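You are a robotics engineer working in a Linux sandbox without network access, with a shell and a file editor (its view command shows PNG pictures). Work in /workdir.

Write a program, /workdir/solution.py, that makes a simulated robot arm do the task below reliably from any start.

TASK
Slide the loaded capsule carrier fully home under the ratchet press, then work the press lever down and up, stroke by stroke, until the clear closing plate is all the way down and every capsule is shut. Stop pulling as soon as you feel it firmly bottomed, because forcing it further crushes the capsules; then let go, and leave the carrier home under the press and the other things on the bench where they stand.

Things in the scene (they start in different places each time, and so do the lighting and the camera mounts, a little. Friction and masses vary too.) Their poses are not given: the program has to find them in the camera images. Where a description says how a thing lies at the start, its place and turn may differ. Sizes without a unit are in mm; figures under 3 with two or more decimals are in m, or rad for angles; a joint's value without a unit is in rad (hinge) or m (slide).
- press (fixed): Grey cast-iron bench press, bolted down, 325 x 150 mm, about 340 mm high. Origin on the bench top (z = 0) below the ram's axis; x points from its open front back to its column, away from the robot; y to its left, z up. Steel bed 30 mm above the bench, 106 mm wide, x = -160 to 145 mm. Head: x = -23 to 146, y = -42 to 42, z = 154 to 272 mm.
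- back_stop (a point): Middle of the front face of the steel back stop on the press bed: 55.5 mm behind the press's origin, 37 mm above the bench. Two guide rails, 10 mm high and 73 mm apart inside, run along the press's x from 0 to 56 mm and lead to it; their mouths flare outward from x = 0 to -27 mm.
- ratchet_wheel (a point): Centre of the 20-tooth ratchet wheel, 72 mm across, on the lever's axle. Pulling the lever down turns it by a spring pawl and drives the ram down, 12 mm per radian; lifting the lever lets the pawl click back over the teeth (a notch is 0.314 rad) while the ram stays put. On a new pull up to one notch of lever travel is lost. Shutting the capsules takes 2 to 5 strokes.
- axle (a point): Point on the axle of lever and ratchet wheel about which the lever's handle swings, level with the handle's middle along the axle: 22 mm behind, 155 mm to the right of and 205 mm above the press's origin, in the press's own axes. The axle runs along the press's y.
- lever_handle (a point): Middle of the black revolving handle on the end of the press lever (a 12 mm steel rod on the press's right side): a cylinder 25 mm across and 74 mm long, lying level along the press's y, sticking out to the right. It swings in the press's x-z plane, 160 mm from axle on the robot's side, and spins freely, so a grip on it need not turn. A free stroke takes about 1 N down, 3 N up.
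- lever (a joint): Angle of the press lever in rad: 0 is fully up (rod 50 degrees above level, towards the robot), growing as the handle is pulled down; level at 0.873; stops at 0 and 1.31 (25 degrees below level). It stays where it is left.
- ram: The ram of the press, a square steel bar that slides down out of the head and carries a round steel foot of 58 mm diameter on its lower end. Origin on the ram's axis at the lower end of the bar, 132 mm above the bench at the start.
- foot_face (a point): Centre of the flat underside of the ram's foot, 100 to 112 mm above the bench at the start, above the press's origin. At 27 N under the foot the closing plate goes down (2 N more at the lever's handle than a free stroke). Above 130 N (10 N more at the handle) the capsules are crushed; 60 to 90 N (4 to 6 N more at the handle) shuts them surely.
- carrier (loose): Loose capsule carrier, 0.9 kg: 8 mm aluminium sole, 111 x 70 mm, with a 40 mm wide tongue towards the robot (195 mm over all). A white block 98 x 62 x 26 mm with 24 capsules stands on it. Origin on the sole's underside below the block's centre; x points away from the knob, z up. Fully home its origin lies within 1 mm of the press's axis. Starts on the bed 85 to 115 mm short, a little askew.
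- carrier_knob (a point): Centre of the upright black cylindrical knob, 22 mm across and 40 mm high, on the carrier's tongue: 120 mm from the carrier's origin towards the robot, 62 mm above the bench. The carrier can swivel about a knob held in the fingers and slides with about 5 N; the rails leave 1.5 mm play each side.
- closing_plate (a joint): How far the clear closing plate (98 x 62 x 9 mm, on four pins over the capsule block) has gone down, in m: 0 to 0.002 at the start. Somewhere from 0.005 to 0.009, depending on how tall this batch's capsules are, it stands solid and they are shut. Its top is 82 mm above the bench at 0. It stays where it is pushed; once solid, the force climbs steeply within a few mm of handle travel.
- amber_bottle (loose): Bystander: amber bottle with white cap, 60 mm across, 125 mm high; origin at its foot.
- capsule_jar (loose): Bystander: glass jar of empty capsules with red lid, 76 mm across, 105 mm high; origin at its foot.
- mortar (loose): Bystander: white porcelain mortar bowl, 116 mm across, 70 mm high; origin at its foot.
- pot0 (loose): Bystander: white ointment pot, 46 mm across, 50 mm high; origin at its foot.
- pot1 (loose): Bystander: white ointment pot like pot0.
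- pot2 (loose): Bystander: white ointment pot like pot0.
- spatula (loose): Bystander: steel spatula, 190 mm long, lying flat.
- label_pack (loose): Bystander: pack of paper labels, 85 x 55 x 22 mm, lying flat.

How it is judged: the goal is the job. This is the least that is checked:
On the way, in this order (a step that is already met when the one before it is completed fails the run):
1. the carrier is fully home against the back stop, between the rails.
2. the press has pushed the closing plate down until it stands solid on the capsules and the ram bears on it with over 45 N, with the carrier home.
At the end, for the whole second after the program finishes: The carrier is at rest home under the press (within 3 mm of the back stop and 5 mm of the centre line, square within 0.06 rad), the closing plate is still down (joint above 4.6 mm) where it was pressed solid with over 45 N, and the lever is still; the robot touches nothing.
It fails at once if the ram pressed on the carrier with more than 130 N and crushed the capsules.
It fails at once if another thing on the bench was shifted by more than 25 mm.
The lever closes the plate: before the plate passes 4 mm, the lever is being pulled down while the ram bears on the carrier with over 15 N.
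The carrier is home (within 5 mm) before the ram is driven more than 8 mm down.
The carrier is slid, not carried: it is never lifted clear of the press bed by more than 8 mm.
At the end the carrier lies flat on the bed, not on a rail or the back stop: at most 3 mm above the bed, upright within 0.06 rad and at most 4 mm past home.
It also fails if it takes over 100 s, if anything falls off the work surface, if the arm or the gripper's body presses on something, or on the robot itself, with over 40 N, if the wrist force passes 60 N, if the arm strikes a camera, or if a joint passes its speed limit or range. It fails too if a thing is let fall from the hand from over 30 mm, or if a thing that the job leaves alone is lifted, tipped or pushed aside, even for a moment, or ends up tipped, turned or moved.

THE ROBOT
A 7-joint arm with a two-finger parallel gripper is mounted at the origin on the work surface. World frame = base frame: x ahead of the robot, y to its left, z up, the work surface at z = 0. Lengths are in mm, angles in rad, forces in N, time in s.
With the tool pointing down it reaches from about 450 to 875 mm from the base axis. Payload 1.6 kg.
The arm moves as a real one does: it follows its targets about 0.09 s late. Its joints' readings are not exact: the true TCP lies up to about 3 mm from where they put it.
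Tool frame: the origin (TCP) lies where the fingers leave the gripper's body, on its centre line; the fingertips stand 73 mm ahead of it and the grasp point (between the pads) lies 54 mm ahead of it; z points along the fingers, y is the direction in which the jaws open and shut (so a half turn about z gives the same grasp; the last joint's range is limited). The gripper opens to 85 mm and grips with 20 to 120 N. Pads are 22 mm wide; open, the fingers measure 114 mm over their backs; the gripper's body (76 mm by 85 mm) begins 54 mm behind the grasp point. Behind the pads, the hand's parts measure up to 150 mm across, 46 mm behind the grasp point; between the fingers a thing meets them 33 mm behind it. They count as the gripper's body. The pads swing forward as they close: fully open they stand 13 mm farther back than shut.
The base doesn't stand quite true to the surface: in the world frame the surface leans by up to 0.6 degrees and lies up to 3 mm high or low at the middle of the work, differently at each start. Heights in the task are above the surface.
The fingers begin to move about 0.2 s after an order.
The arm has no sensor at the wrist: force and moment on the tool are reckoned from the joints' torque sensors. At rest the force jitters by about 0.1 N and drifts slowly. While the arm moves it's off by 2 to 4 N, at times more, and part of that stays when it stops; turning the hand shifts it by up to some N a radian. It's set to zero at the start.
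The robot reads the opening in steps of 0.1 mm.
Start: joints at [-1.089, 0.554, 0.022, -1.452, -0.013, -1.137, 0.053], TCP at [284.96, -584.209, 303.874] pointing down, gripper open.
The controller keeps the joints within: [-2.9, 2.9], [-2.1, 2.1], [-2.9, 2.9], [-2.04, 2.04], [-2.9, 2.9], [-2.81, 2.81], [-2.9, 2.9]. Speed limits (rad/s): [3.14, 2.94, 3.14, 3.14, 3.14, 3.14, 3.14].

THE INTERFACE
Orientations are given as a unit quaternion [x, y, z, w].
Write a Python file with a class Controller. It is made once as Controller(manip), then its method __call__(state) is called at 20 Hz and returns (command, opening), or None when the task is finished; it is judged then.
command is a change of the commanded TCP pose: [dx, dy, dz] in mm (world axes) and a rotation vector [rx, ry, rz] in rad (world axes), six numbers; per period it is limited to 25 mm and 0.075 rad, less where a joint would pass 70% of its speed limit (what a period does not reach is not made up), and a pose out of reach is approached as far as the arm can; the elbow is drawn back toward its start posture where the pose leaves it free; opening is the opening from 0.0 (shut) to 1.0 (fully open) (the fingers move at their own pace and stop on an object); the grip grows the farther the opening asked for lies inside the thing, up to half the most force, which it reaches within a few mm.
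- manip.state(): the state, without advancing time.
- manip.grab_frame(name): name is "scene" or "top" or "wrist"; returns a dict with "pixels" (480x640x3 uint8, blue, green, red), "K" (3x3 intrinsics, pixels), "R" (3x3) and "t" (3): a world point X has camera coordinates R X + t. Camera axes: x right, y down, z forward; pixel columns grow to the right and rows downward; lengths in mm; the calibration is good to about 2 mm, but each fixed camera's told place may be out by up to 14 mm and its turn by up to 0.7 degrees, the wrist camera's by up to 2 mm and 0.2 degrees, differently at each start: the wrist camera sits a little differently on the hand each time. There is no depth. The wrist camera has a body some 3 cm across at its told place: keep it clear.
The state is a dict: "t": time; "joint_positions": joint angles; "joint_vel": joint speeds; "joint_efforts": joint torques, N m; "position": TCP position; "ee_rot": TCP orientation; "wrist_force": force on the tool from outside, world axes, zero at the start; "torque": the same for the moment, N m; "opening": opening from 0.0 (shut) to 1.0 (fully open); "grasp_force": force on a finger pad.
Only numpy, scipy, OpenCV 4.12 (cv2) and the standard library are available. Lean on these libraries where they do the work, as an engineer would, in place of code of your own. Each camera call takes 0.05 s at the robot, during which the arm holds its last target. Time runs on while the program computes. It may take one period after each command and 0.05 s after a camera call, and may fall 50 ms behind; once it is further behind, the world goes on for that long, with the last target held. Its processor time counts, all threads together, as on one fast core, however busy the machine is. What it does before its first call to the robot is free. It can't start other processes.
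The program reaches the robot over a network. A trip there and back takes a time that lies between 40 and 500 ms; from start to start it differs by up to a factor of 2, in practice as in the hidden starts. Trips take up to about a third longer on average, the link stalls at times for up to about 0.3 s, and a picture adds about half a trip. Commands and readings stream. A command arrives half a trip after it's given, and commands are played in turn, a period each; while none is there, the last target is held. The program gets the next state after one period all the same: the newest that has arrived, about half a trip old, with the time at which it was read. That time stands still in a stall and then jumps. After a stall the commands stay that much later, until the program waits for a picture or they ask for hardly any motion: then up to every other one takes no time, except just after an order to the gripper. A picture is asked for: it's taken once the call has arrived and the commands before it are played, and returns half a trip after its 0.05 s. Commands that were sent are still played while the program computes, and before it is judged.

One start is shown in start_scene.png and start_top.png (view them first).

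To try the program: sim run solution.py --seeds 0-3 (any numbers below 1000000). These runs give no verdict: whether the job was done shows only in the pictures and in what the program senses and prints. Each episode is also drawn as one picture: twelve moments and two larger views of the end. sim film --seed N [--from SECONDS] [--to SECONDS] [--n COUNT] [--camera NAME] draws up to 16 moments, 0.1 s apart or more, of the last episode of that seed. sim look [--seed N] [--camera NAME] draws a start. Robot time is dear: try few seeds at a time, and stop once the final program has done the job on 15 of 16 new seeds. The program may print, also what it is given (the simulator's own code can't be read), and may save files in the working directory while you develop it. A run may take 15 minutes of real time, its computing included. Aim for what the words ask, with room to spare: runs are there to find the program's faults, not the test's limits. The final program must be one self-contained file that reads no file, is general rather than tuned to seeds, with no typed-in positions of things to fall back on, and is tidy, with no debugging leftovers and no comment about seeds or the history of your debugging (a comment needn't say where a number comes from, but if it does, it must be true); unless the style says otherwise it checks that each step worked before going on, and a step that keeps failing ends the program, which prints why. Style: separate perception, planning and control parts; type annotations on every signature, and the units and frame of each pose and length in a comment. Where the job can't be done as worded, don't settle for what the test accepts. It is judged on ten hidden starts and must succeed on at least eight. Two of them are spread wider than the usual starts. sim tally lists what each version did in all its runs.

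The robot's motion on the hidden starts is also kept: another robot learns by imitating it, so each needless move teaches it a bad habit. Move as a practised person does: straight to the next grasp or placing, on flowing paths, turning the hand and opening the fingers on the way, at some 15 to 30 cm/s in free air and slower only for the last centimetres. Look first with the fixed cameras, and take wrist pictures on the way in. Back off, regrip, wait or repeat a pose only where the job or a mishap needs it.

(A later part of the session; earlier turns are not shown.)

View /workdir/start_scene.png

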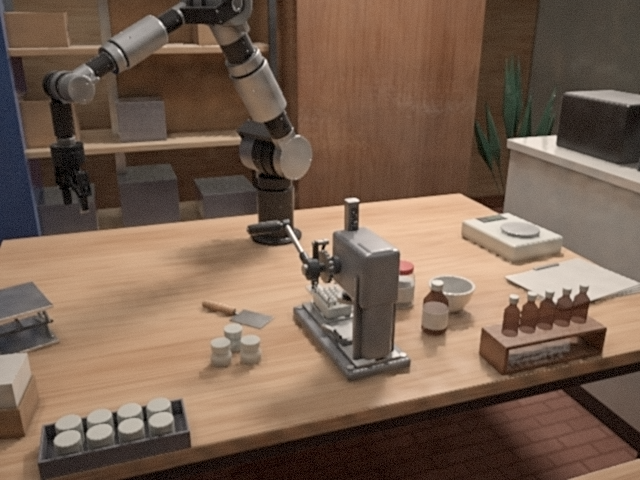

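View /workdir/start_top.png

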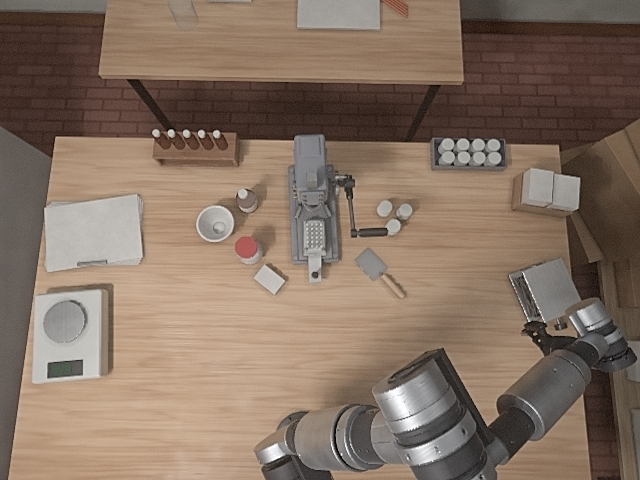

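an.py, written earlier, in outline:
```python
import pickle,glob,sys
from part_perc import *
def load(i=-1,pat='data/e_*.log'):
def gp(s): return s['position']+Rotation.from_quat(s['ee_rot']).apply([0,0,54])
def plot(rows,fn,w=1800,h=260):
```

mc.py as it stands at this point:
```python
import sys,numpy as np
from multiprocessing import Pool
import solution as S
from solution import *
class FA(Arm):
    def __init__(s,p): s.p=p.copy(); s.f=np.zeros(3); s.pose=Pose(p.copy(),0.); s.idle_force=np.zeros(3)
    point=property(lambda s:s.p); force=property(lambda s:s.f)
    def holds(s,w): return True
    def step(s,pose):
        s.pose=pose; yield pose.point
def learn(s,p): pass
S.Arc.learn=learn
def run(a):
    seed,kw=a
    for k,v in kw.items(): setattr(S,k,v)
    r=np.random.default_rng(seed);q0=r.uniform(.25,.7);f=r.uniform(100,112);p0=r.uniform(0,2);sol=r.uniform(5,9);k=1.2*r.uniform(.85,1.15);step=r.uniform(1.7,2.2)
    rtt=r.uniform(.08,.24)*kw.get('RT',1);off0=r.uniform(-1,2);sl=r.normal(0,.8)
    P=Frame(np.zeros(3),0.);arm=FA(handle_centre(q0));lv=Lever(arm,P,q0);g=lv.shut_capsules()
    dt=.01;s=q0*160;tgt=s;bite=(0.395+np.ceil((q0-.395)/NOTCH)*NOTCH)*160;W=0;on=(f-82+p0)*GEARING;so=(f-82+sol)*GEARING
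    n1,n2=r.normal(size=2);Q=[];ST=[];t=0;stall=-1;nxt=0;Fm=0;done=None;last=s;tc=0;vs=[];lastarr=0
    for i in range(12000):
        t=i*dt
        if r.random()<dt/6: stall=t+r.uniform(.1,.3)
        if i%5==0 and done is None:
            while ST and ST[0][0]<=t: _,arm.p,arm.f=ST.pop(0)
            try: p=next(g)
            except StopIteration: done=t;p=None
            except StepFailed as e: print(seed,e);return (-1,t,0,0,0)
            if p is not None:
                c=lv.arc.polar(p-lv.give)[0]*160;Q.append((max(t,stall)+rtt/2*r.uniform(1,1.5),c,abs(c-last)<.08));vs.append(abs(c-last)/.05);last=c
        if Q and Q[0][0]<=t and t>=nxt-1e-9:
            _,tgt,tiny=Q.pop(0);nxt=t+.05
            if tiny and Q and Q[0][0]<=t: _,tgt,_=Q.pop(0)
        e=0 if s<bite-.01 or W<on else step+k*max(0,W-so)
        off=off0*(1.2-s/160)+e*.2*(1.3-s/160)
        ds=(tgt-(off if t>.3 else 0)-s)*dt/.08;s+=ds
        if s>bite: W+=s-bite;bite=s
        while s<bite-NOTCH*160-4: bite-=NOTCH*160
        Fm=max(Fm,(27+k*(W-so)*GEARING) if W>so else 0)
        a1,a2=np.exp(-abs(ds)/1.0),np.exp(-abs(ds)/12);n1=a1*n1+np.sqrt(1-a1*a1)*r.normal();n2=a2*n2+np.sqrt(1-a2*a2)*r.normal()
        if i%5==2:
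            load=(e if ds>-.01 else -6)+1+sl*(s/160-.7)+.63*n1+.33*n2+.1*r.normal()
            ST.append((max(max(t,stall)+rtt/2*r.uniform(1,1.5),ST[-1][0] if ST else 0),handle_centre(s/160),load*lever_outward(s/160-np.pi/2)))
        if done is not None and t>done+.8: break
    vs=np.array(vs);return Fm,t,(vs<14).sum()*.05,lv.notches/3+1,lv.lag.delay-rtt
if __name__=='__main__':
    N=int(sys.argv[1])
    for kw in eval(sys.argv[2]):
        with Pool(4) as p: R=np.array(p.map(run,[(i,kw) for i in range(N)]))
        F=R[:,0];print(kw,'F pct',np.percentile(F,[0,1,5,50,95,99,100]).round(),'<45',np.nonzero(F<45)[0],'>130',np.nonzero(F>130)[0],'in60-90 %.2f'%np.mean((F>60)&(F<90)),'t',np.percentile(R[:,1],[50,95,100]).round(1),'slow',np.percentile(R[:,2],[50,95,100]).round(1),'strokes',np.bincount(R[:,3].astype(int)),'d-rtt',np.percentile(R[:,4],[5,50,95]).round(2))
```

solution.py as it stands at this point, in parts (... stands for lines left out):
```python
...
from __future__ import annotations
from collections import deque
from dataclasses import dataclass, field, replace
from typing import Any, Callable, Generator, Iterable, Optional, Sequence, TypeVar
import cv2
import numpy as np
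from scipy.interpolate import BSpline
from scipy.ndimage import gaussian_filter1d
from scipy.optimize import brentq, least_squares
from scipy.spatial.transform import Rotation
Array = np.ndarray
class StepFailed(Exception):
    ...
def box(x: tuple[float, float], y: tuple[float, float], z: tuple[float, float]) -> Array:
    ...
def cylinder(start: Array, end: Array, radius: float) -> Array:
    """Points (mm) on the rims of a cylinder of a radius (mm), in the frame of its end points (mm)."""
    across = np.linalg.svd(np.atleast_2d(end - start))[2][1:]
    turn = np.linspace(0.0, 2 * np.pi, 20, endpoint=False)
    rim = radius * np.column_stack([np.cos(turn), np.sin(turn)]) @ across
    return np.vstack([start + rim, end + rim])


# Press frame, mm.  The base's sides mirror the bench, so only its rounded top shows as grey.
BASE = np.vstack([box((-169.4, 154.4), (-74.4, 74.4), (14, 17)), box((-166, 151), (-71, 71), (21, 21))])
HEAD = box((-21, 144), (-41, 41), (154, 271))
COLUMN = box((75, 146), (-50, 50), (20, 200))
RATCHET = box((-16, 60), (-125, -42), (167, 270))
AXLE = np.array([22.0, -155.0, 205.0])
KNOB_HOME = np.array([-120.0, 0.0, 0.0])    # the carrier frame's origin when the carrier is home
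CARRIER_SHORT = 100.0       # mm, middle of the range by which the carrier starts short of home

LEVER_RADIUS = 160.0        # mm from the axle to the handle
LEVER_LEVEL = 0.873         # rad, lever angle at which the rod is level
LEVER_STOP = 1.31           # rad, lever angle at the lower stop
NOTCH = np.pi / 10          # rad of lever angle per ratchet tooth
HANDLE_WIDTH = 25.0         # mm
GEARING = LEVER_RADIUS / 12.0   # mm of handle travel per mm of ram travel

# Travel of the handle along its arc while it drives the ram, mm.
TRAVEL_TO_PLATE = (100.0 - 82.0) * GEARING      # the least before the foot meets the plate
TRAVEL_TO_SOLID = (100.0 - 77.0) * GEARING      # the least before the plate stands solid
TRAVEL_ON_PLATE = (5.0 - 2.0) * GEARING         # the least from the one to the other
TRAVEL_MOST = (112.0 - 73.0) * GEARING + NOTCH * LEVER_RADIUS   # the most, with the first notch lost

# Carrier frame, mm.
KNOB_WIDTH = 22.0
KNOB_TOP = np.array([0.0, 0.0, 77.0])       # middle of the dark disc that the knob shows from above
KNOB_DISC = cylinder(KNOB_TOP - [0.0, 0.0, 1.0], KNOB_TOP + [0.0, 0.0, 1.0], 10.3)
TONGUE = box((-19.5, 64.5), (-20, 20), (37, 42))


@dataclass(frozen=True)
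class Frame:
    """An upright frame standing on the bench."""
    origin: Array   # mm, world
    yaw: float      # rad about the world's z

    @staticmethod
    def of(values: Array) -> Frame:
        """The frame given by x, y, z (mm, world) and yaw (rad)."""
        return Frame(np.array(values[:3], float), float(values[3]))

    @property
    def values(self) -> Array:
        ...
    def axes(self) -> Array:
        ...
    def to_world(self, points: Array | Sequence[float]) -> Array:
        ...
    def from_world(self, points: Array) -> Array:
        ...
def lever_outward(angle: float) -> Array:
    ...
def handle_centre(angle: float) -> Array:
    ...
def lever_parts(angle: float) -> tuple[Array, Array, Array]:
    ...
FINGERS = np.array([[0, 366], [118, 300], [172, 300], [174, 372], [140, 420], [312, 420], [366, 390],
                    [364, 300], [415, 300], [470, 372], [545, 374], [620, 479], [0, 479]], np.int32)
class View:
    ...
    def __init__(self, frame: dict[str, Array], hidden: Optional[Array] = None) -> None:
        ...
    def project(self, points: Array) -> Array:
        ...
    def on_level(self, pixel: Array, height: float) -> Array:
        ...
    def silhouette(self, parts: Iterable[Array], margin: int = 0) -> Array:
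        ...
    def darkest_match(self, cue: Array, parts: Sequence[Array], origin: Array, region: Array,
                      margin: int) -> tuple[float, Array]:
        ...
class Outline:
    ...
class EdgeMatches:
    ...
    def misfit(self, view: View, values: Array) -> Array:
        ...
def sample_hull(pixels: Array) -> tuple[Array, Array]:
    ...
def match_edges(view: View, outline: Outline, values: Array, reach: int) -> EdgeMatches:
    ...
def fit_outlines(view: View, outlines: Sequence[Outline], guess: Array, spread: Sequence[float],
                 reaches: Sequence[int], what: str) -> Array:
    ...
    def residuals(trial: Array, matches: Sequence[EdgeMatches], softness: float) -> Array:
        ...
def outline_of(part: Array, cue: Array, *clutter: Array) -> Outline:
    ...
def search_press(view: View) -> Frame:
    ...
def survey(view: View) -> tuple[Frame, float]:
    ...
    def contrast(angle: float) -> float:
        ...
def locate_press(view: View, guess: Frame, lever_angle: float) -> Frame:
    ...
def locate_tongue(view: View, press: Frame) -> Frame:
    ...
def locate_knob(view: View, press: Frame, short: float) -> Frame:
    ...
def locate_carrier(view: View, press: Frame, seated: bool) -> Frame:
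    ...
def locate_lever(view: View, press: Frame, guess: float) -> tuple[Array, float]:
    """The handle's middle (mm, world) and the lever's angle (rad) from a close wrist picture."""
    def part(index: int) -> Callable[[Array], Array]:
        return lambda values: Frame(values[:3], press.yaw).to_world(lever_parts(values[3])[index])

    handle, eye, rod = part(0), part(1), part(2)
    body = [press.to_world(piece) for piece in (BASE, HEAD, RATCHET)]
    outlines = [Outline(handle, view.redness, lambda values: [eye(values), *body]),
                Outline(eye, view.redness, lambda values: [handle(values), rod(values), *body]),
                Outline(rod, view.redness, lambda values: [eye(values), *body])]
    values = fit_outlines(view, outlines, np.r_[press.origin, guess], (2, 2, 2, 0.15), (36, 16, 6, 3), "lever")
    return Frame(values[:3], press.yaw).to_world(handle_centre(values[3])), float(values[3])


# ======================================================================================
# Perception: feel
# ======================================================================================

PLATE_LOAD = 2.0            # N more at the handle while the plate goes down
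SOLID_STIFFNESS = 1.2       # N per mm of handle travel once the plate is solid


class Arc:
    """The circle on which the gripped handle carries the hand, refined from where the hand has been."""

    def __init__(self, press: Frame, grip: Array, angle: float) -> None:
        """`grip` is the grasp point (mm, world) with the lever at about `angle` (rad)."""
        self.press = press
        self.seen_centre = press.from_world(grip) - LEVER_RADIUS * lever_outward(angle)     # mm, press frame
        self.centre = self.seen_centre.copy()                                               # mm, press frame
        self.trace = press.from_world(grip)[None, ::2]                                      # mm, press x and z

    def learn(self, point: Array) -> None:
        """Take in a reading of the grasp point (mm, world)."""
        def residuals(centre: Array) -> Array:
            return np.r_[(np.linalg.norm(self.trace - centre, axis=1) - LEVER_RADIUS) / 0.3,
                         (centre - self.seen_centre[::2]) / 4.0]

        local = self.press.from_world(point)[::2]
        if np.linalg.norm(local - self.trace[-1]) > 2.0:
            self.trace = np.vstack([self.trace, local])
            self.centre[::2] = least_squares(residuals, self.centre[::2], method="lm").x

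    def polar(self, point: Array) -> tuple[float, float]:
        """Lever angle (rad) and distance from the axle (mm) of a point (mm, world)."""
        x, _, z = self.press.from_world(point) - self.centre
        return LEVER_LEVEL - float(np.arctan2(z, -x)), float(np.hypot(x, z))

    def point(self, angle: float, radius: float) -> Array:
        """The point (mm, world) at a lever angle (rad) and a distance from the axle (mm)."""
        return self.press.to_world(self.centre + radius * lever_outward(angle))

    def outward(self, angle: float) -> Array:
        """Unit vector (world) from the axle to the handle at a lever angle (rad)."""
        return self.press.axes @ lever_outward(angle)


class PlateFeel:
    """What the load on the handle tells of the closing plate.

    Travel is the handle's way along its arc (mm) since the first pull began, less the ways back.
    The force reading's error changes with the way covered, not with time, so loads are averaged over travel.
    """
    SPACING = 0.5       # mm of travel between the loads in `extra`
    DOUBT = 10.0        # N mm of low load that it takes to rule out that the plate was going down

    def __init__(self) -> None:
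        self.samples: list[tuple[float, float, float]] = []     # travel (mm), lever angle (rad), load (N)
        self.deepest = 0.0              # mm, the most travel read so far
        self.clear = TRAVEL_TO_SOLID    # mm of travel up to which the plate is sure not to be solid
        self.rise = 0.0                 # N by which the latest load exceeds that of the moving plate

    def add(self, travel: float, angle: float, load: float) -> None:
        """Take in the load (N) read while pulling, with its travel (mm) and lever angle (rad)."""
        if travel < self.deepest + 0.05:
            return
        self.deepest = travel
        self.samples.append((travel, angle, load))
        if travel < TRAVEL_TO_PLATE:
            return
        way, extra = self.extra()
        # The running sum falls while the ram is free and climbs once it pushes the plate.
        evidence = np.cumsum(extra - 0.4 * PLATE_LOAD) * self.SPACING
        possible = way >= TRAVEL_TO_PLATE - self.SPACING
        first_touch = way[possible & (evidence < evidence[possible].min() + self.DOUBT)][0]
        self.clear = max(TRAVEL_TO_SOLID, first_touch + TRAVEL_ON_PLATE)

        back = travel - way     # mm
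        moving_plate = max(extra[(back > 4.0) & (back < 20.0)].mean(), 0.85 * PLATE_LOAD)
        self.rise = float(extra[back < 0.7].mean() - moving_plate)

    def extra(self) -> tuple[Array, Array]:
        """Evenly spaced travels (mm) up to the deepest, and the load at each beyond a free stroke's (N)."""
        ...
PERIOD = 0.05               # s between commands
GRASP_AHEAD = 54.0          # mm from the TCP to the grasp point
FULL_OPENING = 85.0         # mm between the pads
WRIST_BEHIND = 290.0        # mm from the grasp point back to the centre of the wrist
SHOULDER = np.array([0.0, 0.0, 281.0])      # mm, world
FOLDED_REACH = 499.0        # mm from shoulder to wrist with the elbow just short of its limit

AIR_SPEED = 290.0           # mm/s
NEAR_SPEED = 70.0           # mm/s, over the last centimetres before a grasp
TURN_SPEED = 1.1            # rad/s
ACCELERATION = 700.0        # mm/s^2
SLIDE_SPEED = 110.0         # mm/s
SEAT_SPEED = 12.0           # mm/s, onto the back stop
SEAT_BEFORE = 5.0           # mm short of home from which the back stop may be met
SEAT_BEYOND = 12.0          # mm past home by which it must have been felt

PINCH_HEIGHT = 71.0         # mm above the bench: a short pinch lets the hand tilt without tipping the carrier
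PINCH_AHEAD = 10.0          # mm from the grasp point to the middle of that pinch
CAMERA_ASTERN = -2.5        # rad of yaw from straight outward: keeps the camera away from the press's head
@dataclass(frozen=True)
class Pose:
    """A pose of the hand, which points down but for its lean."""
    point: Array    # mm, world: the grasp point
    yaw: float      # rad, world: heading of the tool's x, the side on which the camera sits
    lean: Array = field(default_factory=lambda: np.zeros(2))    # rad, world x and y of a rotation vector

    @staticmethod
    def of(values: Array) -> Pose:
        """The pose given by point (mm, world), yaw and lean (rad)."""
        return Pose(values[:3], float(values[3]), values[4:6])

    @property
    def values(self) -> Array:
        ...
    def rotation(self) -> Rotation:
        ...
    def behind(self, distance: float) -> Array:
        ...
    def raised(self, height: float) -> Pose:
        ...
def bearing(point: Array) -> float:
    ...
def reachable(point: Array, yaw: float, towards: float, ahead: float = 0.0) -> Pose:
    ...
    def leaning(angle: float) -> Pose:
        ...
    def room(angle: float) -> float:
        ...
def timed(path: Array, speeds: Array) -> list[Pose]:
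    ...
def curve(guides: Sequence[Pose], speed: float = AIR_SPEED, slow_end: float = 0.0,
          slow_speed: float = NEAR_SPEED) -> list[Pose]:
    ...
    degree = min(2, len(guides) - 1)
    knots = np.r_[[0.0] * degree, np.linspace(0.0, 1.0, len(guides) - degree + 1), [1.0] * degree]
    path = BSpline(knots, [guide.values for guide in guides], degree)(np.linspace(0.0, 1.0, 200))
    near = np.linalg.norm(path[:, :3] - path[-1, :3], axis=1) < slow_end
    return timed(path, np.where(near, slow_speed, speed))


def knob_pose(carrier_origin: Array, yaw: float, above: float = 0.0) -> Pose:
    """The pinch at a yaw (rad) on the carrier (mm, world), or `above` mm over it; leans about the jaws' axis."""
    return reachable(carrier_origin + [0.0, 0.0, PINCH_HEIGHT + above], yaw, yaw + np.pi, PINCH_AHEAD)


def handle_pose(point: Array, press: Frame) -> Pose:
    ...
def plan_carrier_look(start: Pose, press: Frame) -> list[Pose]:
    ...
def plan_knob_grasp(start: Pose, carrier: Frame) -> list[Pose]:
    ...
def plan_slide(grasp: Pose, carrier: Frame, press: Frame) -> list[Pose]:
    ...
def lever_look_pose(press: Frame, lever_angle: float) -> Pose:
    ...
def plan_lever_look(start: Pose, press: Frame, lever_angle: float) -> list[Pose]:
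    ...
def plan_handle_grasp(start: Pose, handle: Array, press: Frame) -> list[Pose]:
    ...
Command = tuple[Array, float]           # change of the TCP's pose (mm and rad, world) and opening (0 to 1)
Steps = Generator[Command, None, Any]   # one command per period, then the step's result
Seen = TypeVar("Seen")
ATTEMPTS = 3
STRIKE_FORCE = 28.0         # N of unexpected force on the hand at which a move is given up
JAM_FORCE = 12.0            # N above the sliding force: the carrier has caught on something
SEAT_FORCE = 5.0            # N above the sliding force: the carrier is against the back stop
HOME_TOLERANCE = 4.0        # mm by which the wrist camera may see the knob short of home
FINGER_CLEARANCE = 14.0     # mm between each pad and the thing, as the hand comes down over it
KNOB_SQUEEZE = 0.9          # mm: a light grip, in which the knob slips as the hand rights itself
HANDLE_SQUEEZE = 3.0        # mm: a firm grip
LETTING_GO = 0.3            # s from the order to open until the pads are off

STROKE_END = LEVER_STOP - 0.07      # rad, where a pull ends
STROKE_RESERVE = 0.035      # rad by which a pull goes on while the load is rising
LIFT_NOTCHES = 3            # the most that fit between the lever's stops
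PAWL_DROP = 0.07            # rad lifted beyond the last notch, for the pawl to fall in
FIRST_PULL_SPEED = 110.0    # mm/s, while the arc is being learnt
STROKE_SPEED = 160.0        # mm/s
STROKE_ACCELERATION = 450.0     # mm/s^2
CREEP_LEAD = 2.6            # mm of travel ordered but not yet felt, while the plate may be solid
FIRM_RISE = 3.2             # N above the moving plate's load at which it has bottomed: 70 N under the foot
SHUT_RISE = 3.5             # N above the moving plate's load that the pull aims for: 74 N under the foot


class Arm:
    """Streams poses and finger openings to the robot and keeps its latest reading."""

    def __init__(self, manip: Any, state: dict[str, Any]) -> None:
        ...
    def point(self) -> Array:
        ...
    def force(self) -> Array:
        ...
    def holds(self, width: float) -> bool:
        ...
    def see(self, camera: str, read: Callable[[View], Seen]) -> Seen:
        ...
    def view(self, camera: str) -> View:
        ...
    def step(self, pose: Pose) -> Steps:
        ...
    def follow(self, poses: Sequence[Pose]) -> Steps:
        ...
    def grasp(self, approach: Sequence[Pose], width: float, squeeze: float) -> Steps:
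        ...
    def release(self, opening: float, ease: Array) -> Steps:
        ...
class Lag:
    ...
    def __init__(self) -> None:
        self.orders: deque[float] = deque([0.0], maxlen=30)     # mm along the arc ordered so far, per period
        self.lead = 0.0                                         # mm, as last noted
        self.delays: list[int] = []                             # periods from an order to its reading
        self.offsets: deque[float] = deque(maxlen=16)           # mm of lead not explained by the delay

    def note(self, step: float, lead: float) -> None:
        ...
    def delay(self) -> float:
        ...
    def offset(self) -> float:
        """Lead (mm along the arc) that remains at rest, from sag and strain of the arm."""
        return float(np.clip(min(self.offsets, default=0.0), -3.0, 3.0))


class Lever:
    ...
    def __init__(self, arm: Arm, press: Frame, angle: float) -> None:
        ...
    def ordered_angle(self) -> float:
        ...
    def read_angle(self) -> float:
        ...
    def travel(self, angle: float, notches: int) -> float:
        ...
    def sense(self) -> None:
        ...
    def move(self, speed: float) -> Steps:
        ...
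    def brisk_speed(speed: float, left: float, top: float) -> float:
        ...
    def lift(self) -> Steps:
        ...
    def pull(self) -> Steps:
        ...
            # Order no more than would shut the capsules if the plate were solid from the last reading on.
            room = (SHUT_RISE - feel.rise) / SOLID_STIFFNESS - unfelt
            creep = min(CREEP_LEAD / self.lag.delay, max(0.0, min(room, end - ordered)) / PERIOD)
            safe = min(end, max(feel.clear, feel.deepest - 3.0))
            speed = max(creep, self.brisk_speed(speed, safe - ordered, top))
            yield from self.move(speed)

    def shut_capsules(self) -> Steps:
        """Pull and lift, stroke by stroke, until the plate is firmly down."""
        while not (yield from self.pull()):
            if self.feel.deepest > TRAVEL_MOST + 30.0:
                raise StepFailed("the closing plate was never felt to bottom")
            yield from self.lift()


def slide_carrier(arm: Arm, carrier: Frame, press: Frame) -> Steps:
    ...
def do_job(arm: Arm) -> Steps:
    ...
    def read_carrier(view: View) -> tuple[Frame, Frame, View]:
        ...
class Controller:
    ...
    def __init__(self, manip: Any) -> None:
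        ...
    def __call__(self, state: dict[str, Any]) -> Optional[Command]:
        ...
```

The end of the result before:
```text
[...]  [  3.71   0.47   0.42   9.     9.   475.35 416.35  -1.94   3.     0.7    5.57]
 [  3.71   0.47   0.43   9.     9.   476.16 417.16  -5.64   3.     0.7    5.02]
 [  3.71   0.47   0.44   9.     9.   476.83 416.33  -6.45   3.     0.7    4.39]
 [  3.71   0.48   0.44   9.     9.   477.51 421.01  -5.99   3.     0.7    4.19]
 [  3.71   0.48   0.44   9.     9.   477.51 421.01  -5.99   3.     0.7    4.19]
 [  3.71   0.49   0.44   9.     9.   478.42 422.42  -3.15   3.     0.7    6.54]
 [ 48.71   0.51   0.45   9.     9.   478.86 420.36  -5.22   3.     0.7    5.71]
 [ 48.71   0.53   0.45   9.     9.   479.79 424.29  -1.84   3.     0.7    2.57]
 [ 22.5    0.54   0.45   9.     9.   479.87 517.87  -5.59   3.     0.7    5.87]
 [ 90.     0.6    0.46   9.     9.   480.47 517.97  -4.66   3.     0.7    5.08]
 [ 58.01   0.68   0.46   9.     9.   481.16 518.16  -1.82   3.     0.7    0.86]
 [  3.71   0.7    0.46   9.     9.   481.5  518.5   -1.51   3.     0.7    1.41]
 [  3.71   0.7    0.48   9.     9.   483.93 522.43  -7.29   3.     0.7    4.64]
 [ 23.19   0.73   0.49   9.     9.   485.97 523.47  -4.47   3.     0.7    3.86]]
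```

```bash
cd /workdir; python3 - <<'E'
p=open('solution.py').read()
def R(a,b):
    global p
    assert a in p,a
    p=p.replace(a,b)
R('''rule out that the plate was going down
''','''rule out that the plate was going down
    PROOF = 25.0        # N mm of high load after which that is never ruled out again
''')
R('''        self.rise = 0.0   ''','''        self.on_plate = False           # whether the plate has surely been felt going down
        self.rise = 0.0   ''')
a=p.index("        # The running sum falls");b=p.index("        back = travel - way")
p=p[:a]+'''        if not self.on_plate:
            possible = way >= TRAVEL_TO_PLATE - self.SPACING
            # This running sum falls while the ram is free and climbs once it pushes the plate.
            evidence = np.cumsum(extra[possible] - 0.4 * PLATE_LOAD) * self.SPACING
            first_touch = way[possible][evidence < evidence.min() + self.DOUBT][0]
            self.clear = max(TRAVEL_TO_SOLID, first_touch + TRAVEL_ON_PLATE)
            self.on_plate = evidence[-1] > evidence.min() + self.PROOF
'''+p[b:]
open('solution.py','w').write(p)
p=open('mc.py').read()
R("e=0 if s<bite-.01 or W<on else step+k*max(0,W-so)","e=0 if W<on else (step+k*max(0,W-so))*max(0,1-(bite-s)/2.5)")
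R("(e if ds>-.01 else -6)","(e if ds>-.1 else -6)")
open('mc.py','w').write(p)
E
cat > part_dev.py <<'E'

import pickle,time,os
np.set_printoptions(precision=2,suppress=True)
_G={}
class _Tap:
    def __init__(s,m): s.m=m; s.fr=[]
    def grab_frame(s,n):
        f=s.m.grab_frame(n); s.fr.append(dict(f,name=n)); return f
    def state(s): return s.m.state()
_li=Lever.__init__
def _init(s,arm,press,angle): _li(s,arm,press,angle); _G.update(lv=s,press=press,q=angle)
Lever.__init__=_init
_lc=locate_carrier
def locate_carrier(v,p,seated):
    c=_lc(v,p,seated); print('press',p.values,'carrier',p.from_world(c.origin)[:2],'%.3f'%(c.yaw-p.yaw),seated); _G['press']=p; return c
_Base=Controller
class Controller(_Base):
    def __init__(s,m):
        s.tap=_Tap(m); super().__init__(s.tap); s.L=[]; s.fn='/workdir/data/n_%d_%d'%(time.time()*1000,os.getpid())
    def __call__(s,st):
        try: r=super().__call__(st)
        except Exception:
            import traceback; print(traceback.format_exc()); r=None
        lv=_G.get('lv')
        s.L.append(dict(st,cmd=s.arm.pose.values,op=s.arm.opening,lv=None if lv is None else (lv.ordered_angle,lv.read_angle,lv.feel.deepest,lv.feel.clear,lv.feel.rise,lv.lag.offset,lv.lag.delay,lv.notches,*lv.arc.centre)))
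        if r is None or np.linalg.norm(st['wrist_force'])>40:
            ex=lv.feel.extra() if lv is not None and lv.feel.deepest>250 else None
            pickle.dump(dict(L=s.L,fr=s.tap.fr,press=_G['press'].values if 'press' in _G else None,extra=ex,idle=s.arm.idle_force),open(s.fn+'.pkl','wb'))
        if r is None and lv is not None: print(s.fn[14:],'q0 %.3f/%.3f'%(_G['q'],lv.arc.polar(lv.grip)[0]),'deepest %.0f clear %.0f rise %.1f delay %.2f off %.1f'%(lv.feel.deepest,lv.feel.clear,lv.feel.rise,lv.lag.delay,lv.lag.offset))
        return r
E
cat > rep.py <<'E'
import sys
from an import plot,gp,pickle,glob,np,cv2
from solution import Frame,lever_outward
fs=sorted(glob.glob('data/n_*.pkl'))[-int(sys.argv[1]):];A=[];B=[]
for fn in fs:
    D=pickle.load(open(fn,'rb'));L=D['L'];t=np.array([s['t'] for s in L]);C=np.array([s['cmd'][:3] for s in L]);G=np.array([gp(s) for s in L]);F=np.array([s['wrist_force'] for s in L])
    v=np.r_[0,np.linalg.norm(np.diff(C,axis=0),axis=1)/.05];Q=np.array([s['joint_positions'] for s in L])
    A.append(((fn[7:20]+' speed/10, |F|, grip/5',0,32),[(t,v/10),(t,np.linalg.norm(F,axis=1)),(t,np.array([s['grasp_force'] for s in L])/5)]))
    if D['extra'] is not None:
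        w,e=D['extra'];V=np.array([s['lv'] for s in L if s['lv'] is not None]);m=w>200
        lv=e[(w>w[-1]-22)&(w<w[-1]-5)].mean();k=w>w[-1]-22
        best=min((np.sum((e[k]-lv-1.2*np.maximum(0,w[k]-x))**2),x) for x in np.arange(w[-1]-9,w[-1],.1))[1]
        lvr=np.array([s['lv'] is not None for s in L])
        print(fn[7:20],'plate load %.1f, end load %.1f, past solid %.1f mm -> foot %.0f N by load, %.0f N by travel; clear-to-solid %.0f mm; slow %.1f s; lever at %.1f s; q4 %.3f q7 %.2f'%(lv,e[-1],w[-1]-best,27+13.33*(e[-2:].mean()-lv),27+16*(w[-1]-best),best-V[-1,3],((v<14)&lvr).sum()*.05,t[lvr][0],Q[:,3].min(),Q[:,6].max()))
        B.append(((fn[7:20]+' extra load vs travel',-3,8),[(w[m],e[m]),([V[-1,3]]*2,[-3,8]),([200,560],[0,0])]))
h=max(150,1500//len(fs));plot(A,'s.png',h=min(h,350));plot(B,'t.png',h=min(h,350))
E
cat solution.py part_dev.py > exp.py; sim run exp.py --seeds 0,3,11,31; python3 rep.py 4
```

View /workdir/s.png

View /workdir/t.png

```text
seed 0: ran (30.57 s, 0.07 s of it while the program computed)
  peaks (forces smoothed over 0.04 s; joint_speed as a share of its limit): {'wrist_N': 15.92, 'joint_speed': 0.42}
  printed:
    press [689.31  38.37   1.83  -0.19] carrier [-210.71    1.38] 0.026 False
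    press [689.87  38.03   3.43  -0.19] carrier [-120.85   -1.29] 0.000 True
    Done: the plate bottomed on stroke 4.
    n_1799220930396_12248 q0 0.411/0.397 deepest 458 clear 396 rise 3.2 delay 0.20 off 1.6
seed 3: ran (30.2 s, 0.18 s of it while the program computed)
  peaks (forces smoothed over 0.04 s; joint_speed as a share of its limit): {'wrist_N': 22.04, 'joint_speed': 0.4}
  printed:
    press [652.81 -67.04   0.67   0.04] carrier [-232.2     4.77] -0.048 False
    press [653.95 -68.16   1.41   0.04] carrier [-123.01   -4.13] 0.000 True
    Done: the plate bottomed on stroke 4.
    n_1799220930385_12250 q0 0.621/0.595 deepest 413 clear 365 rise 3.5 delay 0.25 off 1.4
seed 11: stopped at 100.01 s: out of time (100.01 s, 0.18 s of it while the program computed)
  peaks (forces smoothed over 0.04 s; joint_speed as a share of its limit): {'wrist_N': 23.86, 'joint_speed': 0.43}
  printed:
    press [659.76  55.27   0.23  -0.19] carrier [-230.33   11.58] -0.063 False
    press [660.94  53.22   0.67  -0.19] carrier [-122.24   -0.2 ] 0.000 True
seed 31: ran (33.44 s, 0.15 s of it while the program computed)
  peaks (forces smoothed over 0.04 s; joint_speed as a share of its limit): {'wrist_N': 22.24, 'joint_speed': 0.39}
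  printed:
    press [652.75 -42.39   3.    -0.01] carrier [-214.72   -0.6 ] -0.047 False
    press [653.38 -43.73   4.48  -0.01] carrier [-121.96   -1.08] 0.000 True
    Done: the plate bottomed on stroke 3.
    n_1799220931013_12253 q0 0.199/0.187 deepest 443 clear 389 rise 4.7 delay 0.40 off 0.7
seed 0 drawn, picture: /workdir/pics/film_16_0.png
seed 3 drawn, picture: /workdir/pics/film_16_3.png
seed 11 drawn, picture: /workdir/pics/film_16_11.png
seed 31 drawn, picture: /workdir/pics/film_16_31.png
4 run
1799220930385 plate load 2.4, end load 6.3, past solid 3.9 mm -> foot 74 N by load, 89 N by travel; clear-to-solid 44 mm; slow 10.2 s; lever at 10.0 s; q4 -2.010 q7 2.68
1799220930396 plate load 1.4, end load 5.6, past solid 4.2 mm -> foot 73 N by load, 94 N by travel; clear-to-solid 58 mm; slow 10.0 s; lever at 10.1 s; q4 -2.011 q7 2.52
1799220931013 plate load 2.3, end load 7.3, past solid 3.9 mm -> foot 87 N by load, 89 N by travel; clear-to-solid 49 mm; slow 14.1 s; lever at 10.3 s; q4 -2.010 q7 2.65
```

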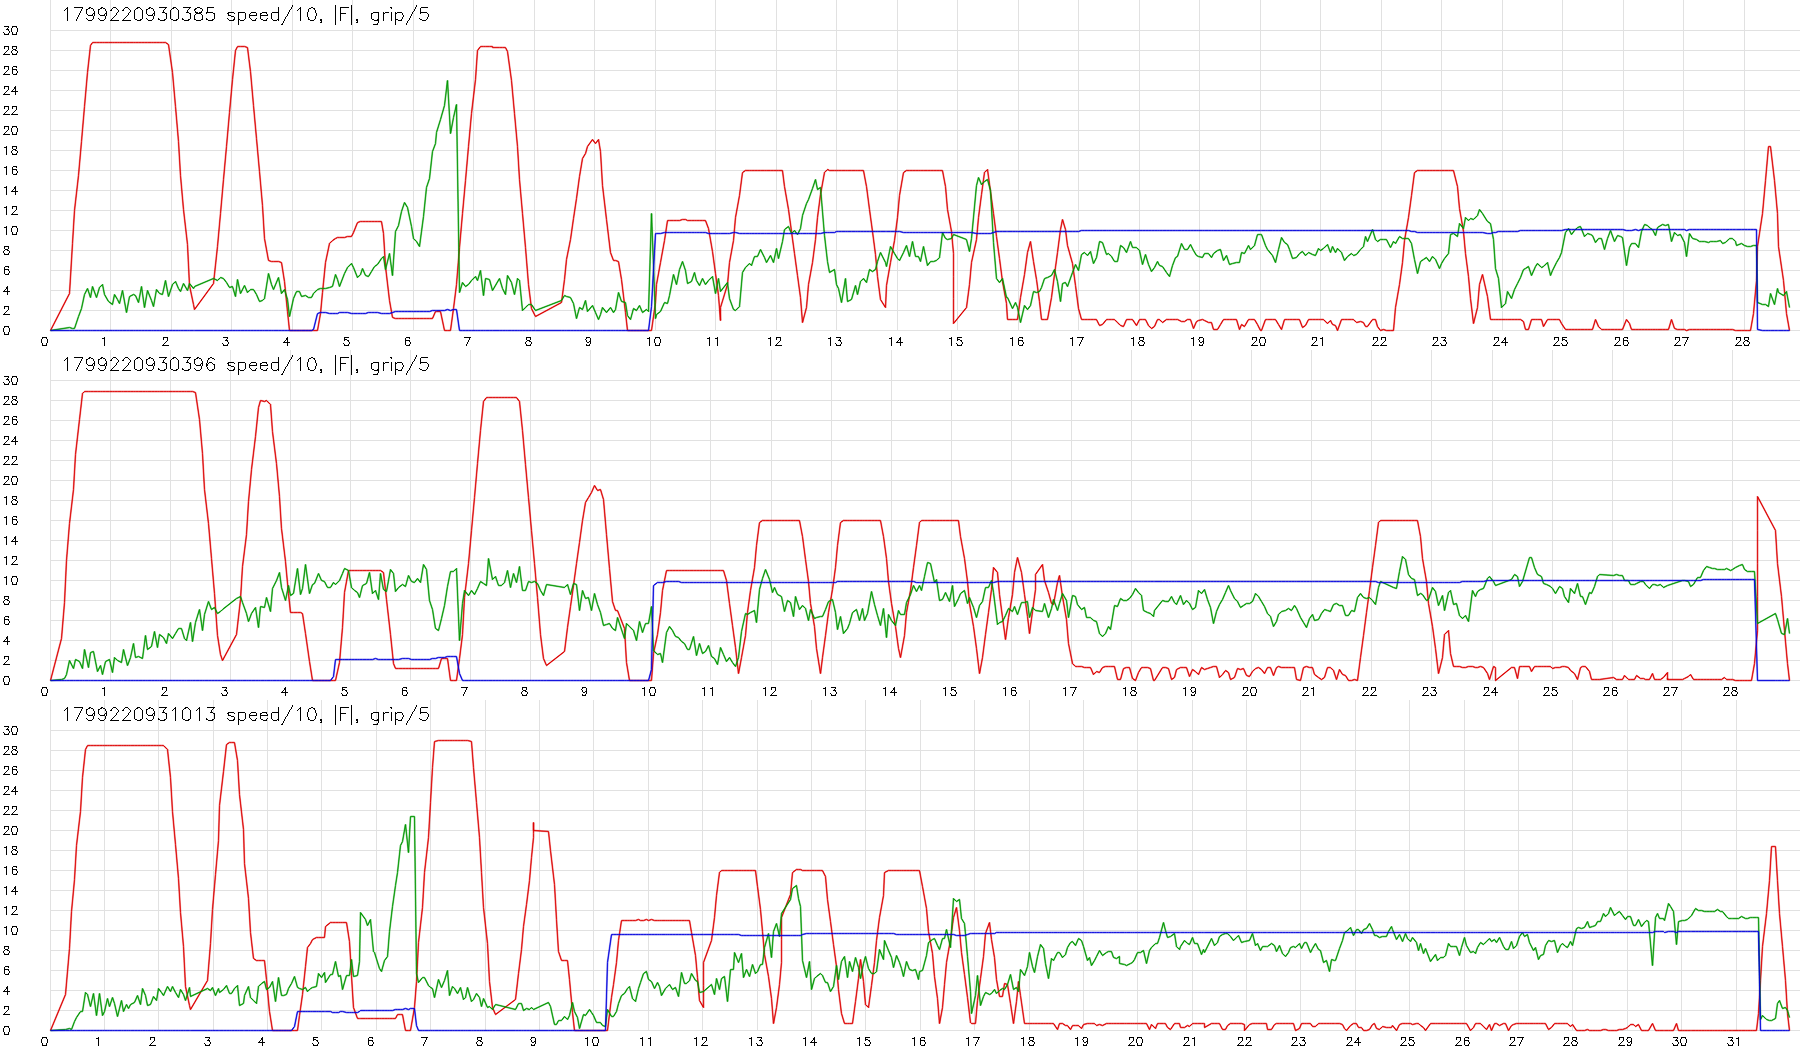

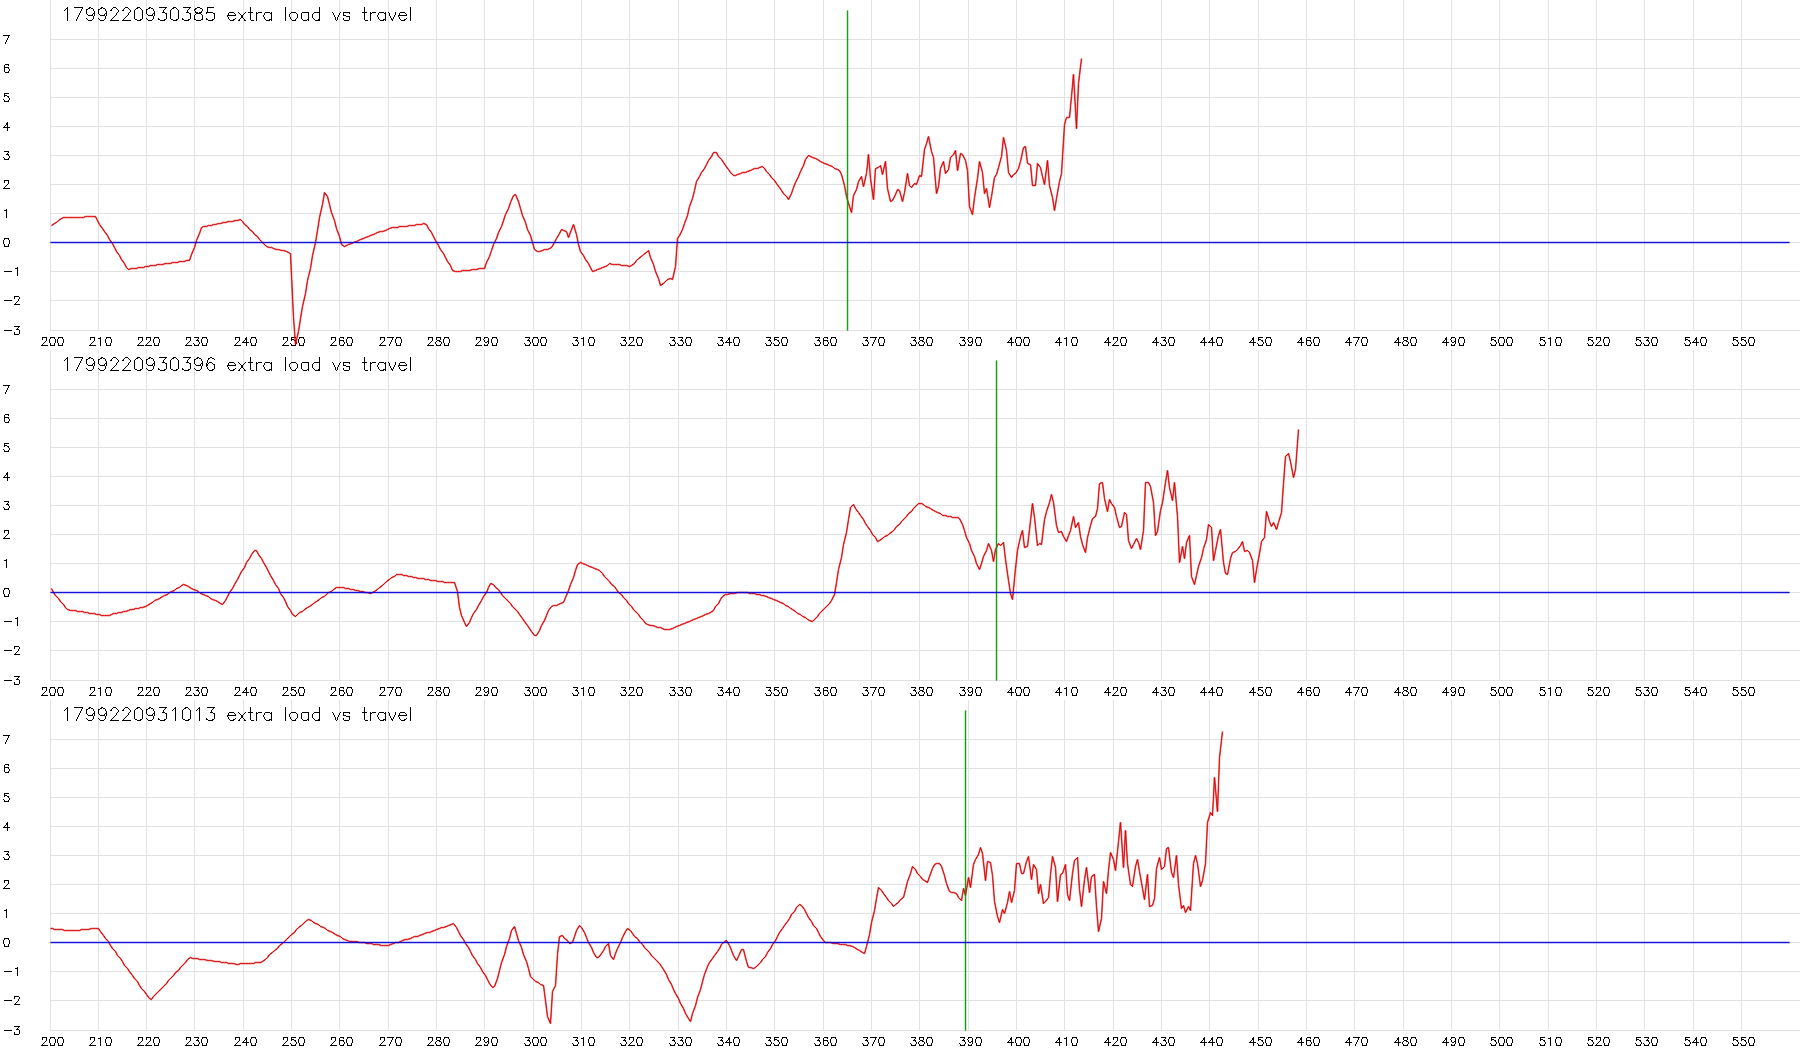

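```bash
cd /workdir; sim film --seed 11 --from 14 --to 44 --n 12 --camera wrist; cp $(ls -t pics/part*.png | head -1) u.png
python3 - <<'E'
p=open('solution.py').read()
def R(a,b):
    global p
    assert a in p,a
    p=p.replace(a,b)
a=p.index("    @staticmethod\n    def brisk_speed");b=p.index("    def shut_capsules")
p=p[:a]+'''    def settle(self) -> Steps:
        """Hold until the readings have caught up with the orders."""
        still = 0
        for tick in range(round(2.0 / PERIOD)):
            time, angle = self.arm.state["t"], self.read_angle
            yield from self.move(0.0)
            if self.arm.state["t"] > time:
                still = still + 1 if abs(self.read_angle - angle) * LEVER_RADIUS < 0.1 else 0
            if still >= 2 and tick * PERIOD >= self.lag.delay:
                return

    def lift(self) -> Steps:
        """Lift the lever so that the pawl takes new teeth."""
        goal = self.ordered_angle - LIFT_NOTCHES * NOTCH - PAWL_DROP    # rad
        self.notches += LIFT_NOTCHES
        speed = 0.0
        while (left := (self.ordered_angle - goal) * LEVER_RADIUS) > 0.3:
            speed = stroke_speed(speed, left, STROKE_SPEED)
            yield from self.move(-speed)

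    def pull_speed(self, speed: float, ordered: float, end: float) -> float:
        """Next speed (mm/s) after `speed`, at the travel ordered so far on a pull to `end` (both mm)."""
        feel, delay = self.feel, self.lag.delay
        if ordered > TRAVEL_TO_SOLID - 2 * SEARCH_LEAD:
            top = SEARCH_LEAD / delay
        else:
            top = STROKE_SPEED if self.notches else FIRST_PULL_SPEED
        brisk = stroke_speed(speed, min(end, max(feel.clear, feel.deepest - 3.0)) - ordered, top)
        # Beyond that, order no more than would shut the capsules were the plate solid from the last reading on.
        unfelt = ordered - self.lag.offset - max(feel.deepest, feel.clear)      # mm
        room = (SHUT_RISE - feel.rise) / SOLID_STIFFNESS - unfelt               # mm
        return max(brisk, min(CREEP_LEAD / delay, 0.6 * room / PERIOD))

    def bear_down(self) -> Steps:
        """Stop and feel the load, and top it up if the plate seems solid; returns whether it is firmly down."""
        yield from self.settle()
        while SOLID_RISE < self.feel.rise < FIRM_RISE and self.ordered_angle < STROKE_END + STROKE_RESERVE:
            nudge = (SHUT_RISE - self.feel.rise) / SOLID_STIFFNESS      # mm
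            for _ in range(2):
                yield from self.move(nudge / (2 * PERIOD))
            yield from self.settle()
        return self.feel.rise >= FIRM_RISE

    def pull(self) -> Steps:
        """Pull one stroke, or part of one; returns whether the plate is firmly down."""
        feel, speed = self.feel, 0.0
        while True:
            ordered, end = self.travel(self.ordered_angle, self.notches), self.travel(STROKE_END, self.notches)
            at_end = ordered > end - 0.3
            if (at_end and end > feel.clear) or (feel.rise > SOLID_RISE and ordered > feel.deepest - 1.0):
                if (yield from self.bear_down()):
                    return True
                speed, ordered = 0.0, self.travel(self.ordered_angle, self.notches)
            if at_end:
                return False
            speed = self.pull_speed(speed, ordered, end)
            yield from self.move(speed)

'''+p[b:]
R("return float(np.clip(min(self.offsets, default=0.0), -3.0, 3.0))","return min(self.offsets, default=0.0)")
R("deque(maxlen=16) ","deque(maxlen=12) ")
R("STROKE_ACCELERATION = 450.0     # mm/s^2\n","SEARCH_LEAD = 17.0          # mm of travel ordered but not yet felt, while feeling for the plate\n")
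R("SLIDE_SPEED = 110.0 ","STROKE_ACCELERATION = 450.0     # mm/s^2, of the lever's handle\nSLIDE_SPEED = 110.0 ")
R("CREEP_LEAD = 2.6            # mm of travel ordered but not yet felt, while the plate may be solid\n","CREEP_LEAD = 2.3            # mm of the same, while the plate may be solid\nSOLID_RISE = 2.3            # N above the moving plate's load at which the plate seems solid\n")
R("FIRM_RISE = 3.2             # N above the moving plate's load at which it has bottomed: 70 N under the foot","FIRM_RISE = 3.0             # N above it at which the plate is firmly down: 67 N under the foot")
R("SHUT_RISE = 3.5             # N above the moving plate's load that the pull aims for: 74 N under the foot","SHUT_RISE = 3.6             # N above it that the pull aims for: 75 N under the foot")
R('''def knob_pose(''','''def stroke_speed(speed: float, left: float, top: float) -> float:
    """The handle's next speed (mm/s) after `speed`, tending to `top`, so as to stop within `left` mm."""
    change, left = STROKE_ACCELERATION * PERIOD, max(left, 0.0)
    braking = np.sqrt(2 * STROKE_ACCELERATION * left + change ** 2 / 4) - change / 2
    return float(min(np.clip(top, speed - change, speed + change), braking, left / PERIOD))


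def knob_pose(''')
open('solution.py','w').write(p)
p=open('mc.py').read()
R("s.idle_force=np.zeros(3)","s.idle_force=np.zeros(3); s.state={'t':0}")
R("_,arm.p,arm.f=ST.pop(0)","_,arm.p,arm.f=ST.pop(0);arm.state['t']+=1")
R("off0=r.uniform(-1,2)","off0=r.uniform(-1,3.5)")
open('mc.py','w').write(p)
p=open('part_dev.py').read()
R("        lv=_G.get('lv')\n","        lv=_G.get('lv')\n        if st['t']>70: r=None\n")
open('part_dev.py','w').write(p)
E
export OMP_NUM_THREADS=1 OPENBLAS_NUM_THREADS=1; python3 mc.py 800 "[{},dict(FIRM_RISE=3.2,SHUT_RISE=3.7,SOLID_RISE=2.4),dict(FIRM_RISE=3.0,SHUT_RISE=3.6,SOLID_RISE=2.3,RT=2.2)]"
```

View /workdir/u.png

```text
picture: /workdir/pics/part_2_11.png
{} F pct [ 51.  60.  67.  84. 103. 109. 126.] <45 [] >130 [] in60-90 0.69 t [18.7 27.7 38.8] slow [ 9.8 18.2 30.7] strokes [  0   0   0 306 494] d-rtt [0.07 0.11 0.17]
{'FIRM_RISE': 3.2, 'SHUT_RISE': 3.7, 'SOLID_RISE': 2.4} F pct [ 58.  62.  69.  86. 106. 111. 126.] <45 [] >130 [] in60-90 0.63 t [18.6 27.4 38.6] slow [ 9.7 17.7 30.5] strokes [  0   0   0 306 494] d-rtt [0.07 0.11 0.17]
{'FIRM_RISE': 3.0, 'SHUT_RISE': 3.6, 'SOLID_RISE': 2.3, 'RT': 2.2} F pct [  0.  61.  67.  82.  98. 107. 115.] <45 [703] >130 [] in60-90 0.76 t [27.  43.4 78.2] slow [16.8 32.3 67.8] strokes [  0   0   0 308 492] d-rtt [0.11 0.17 0.24]
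```

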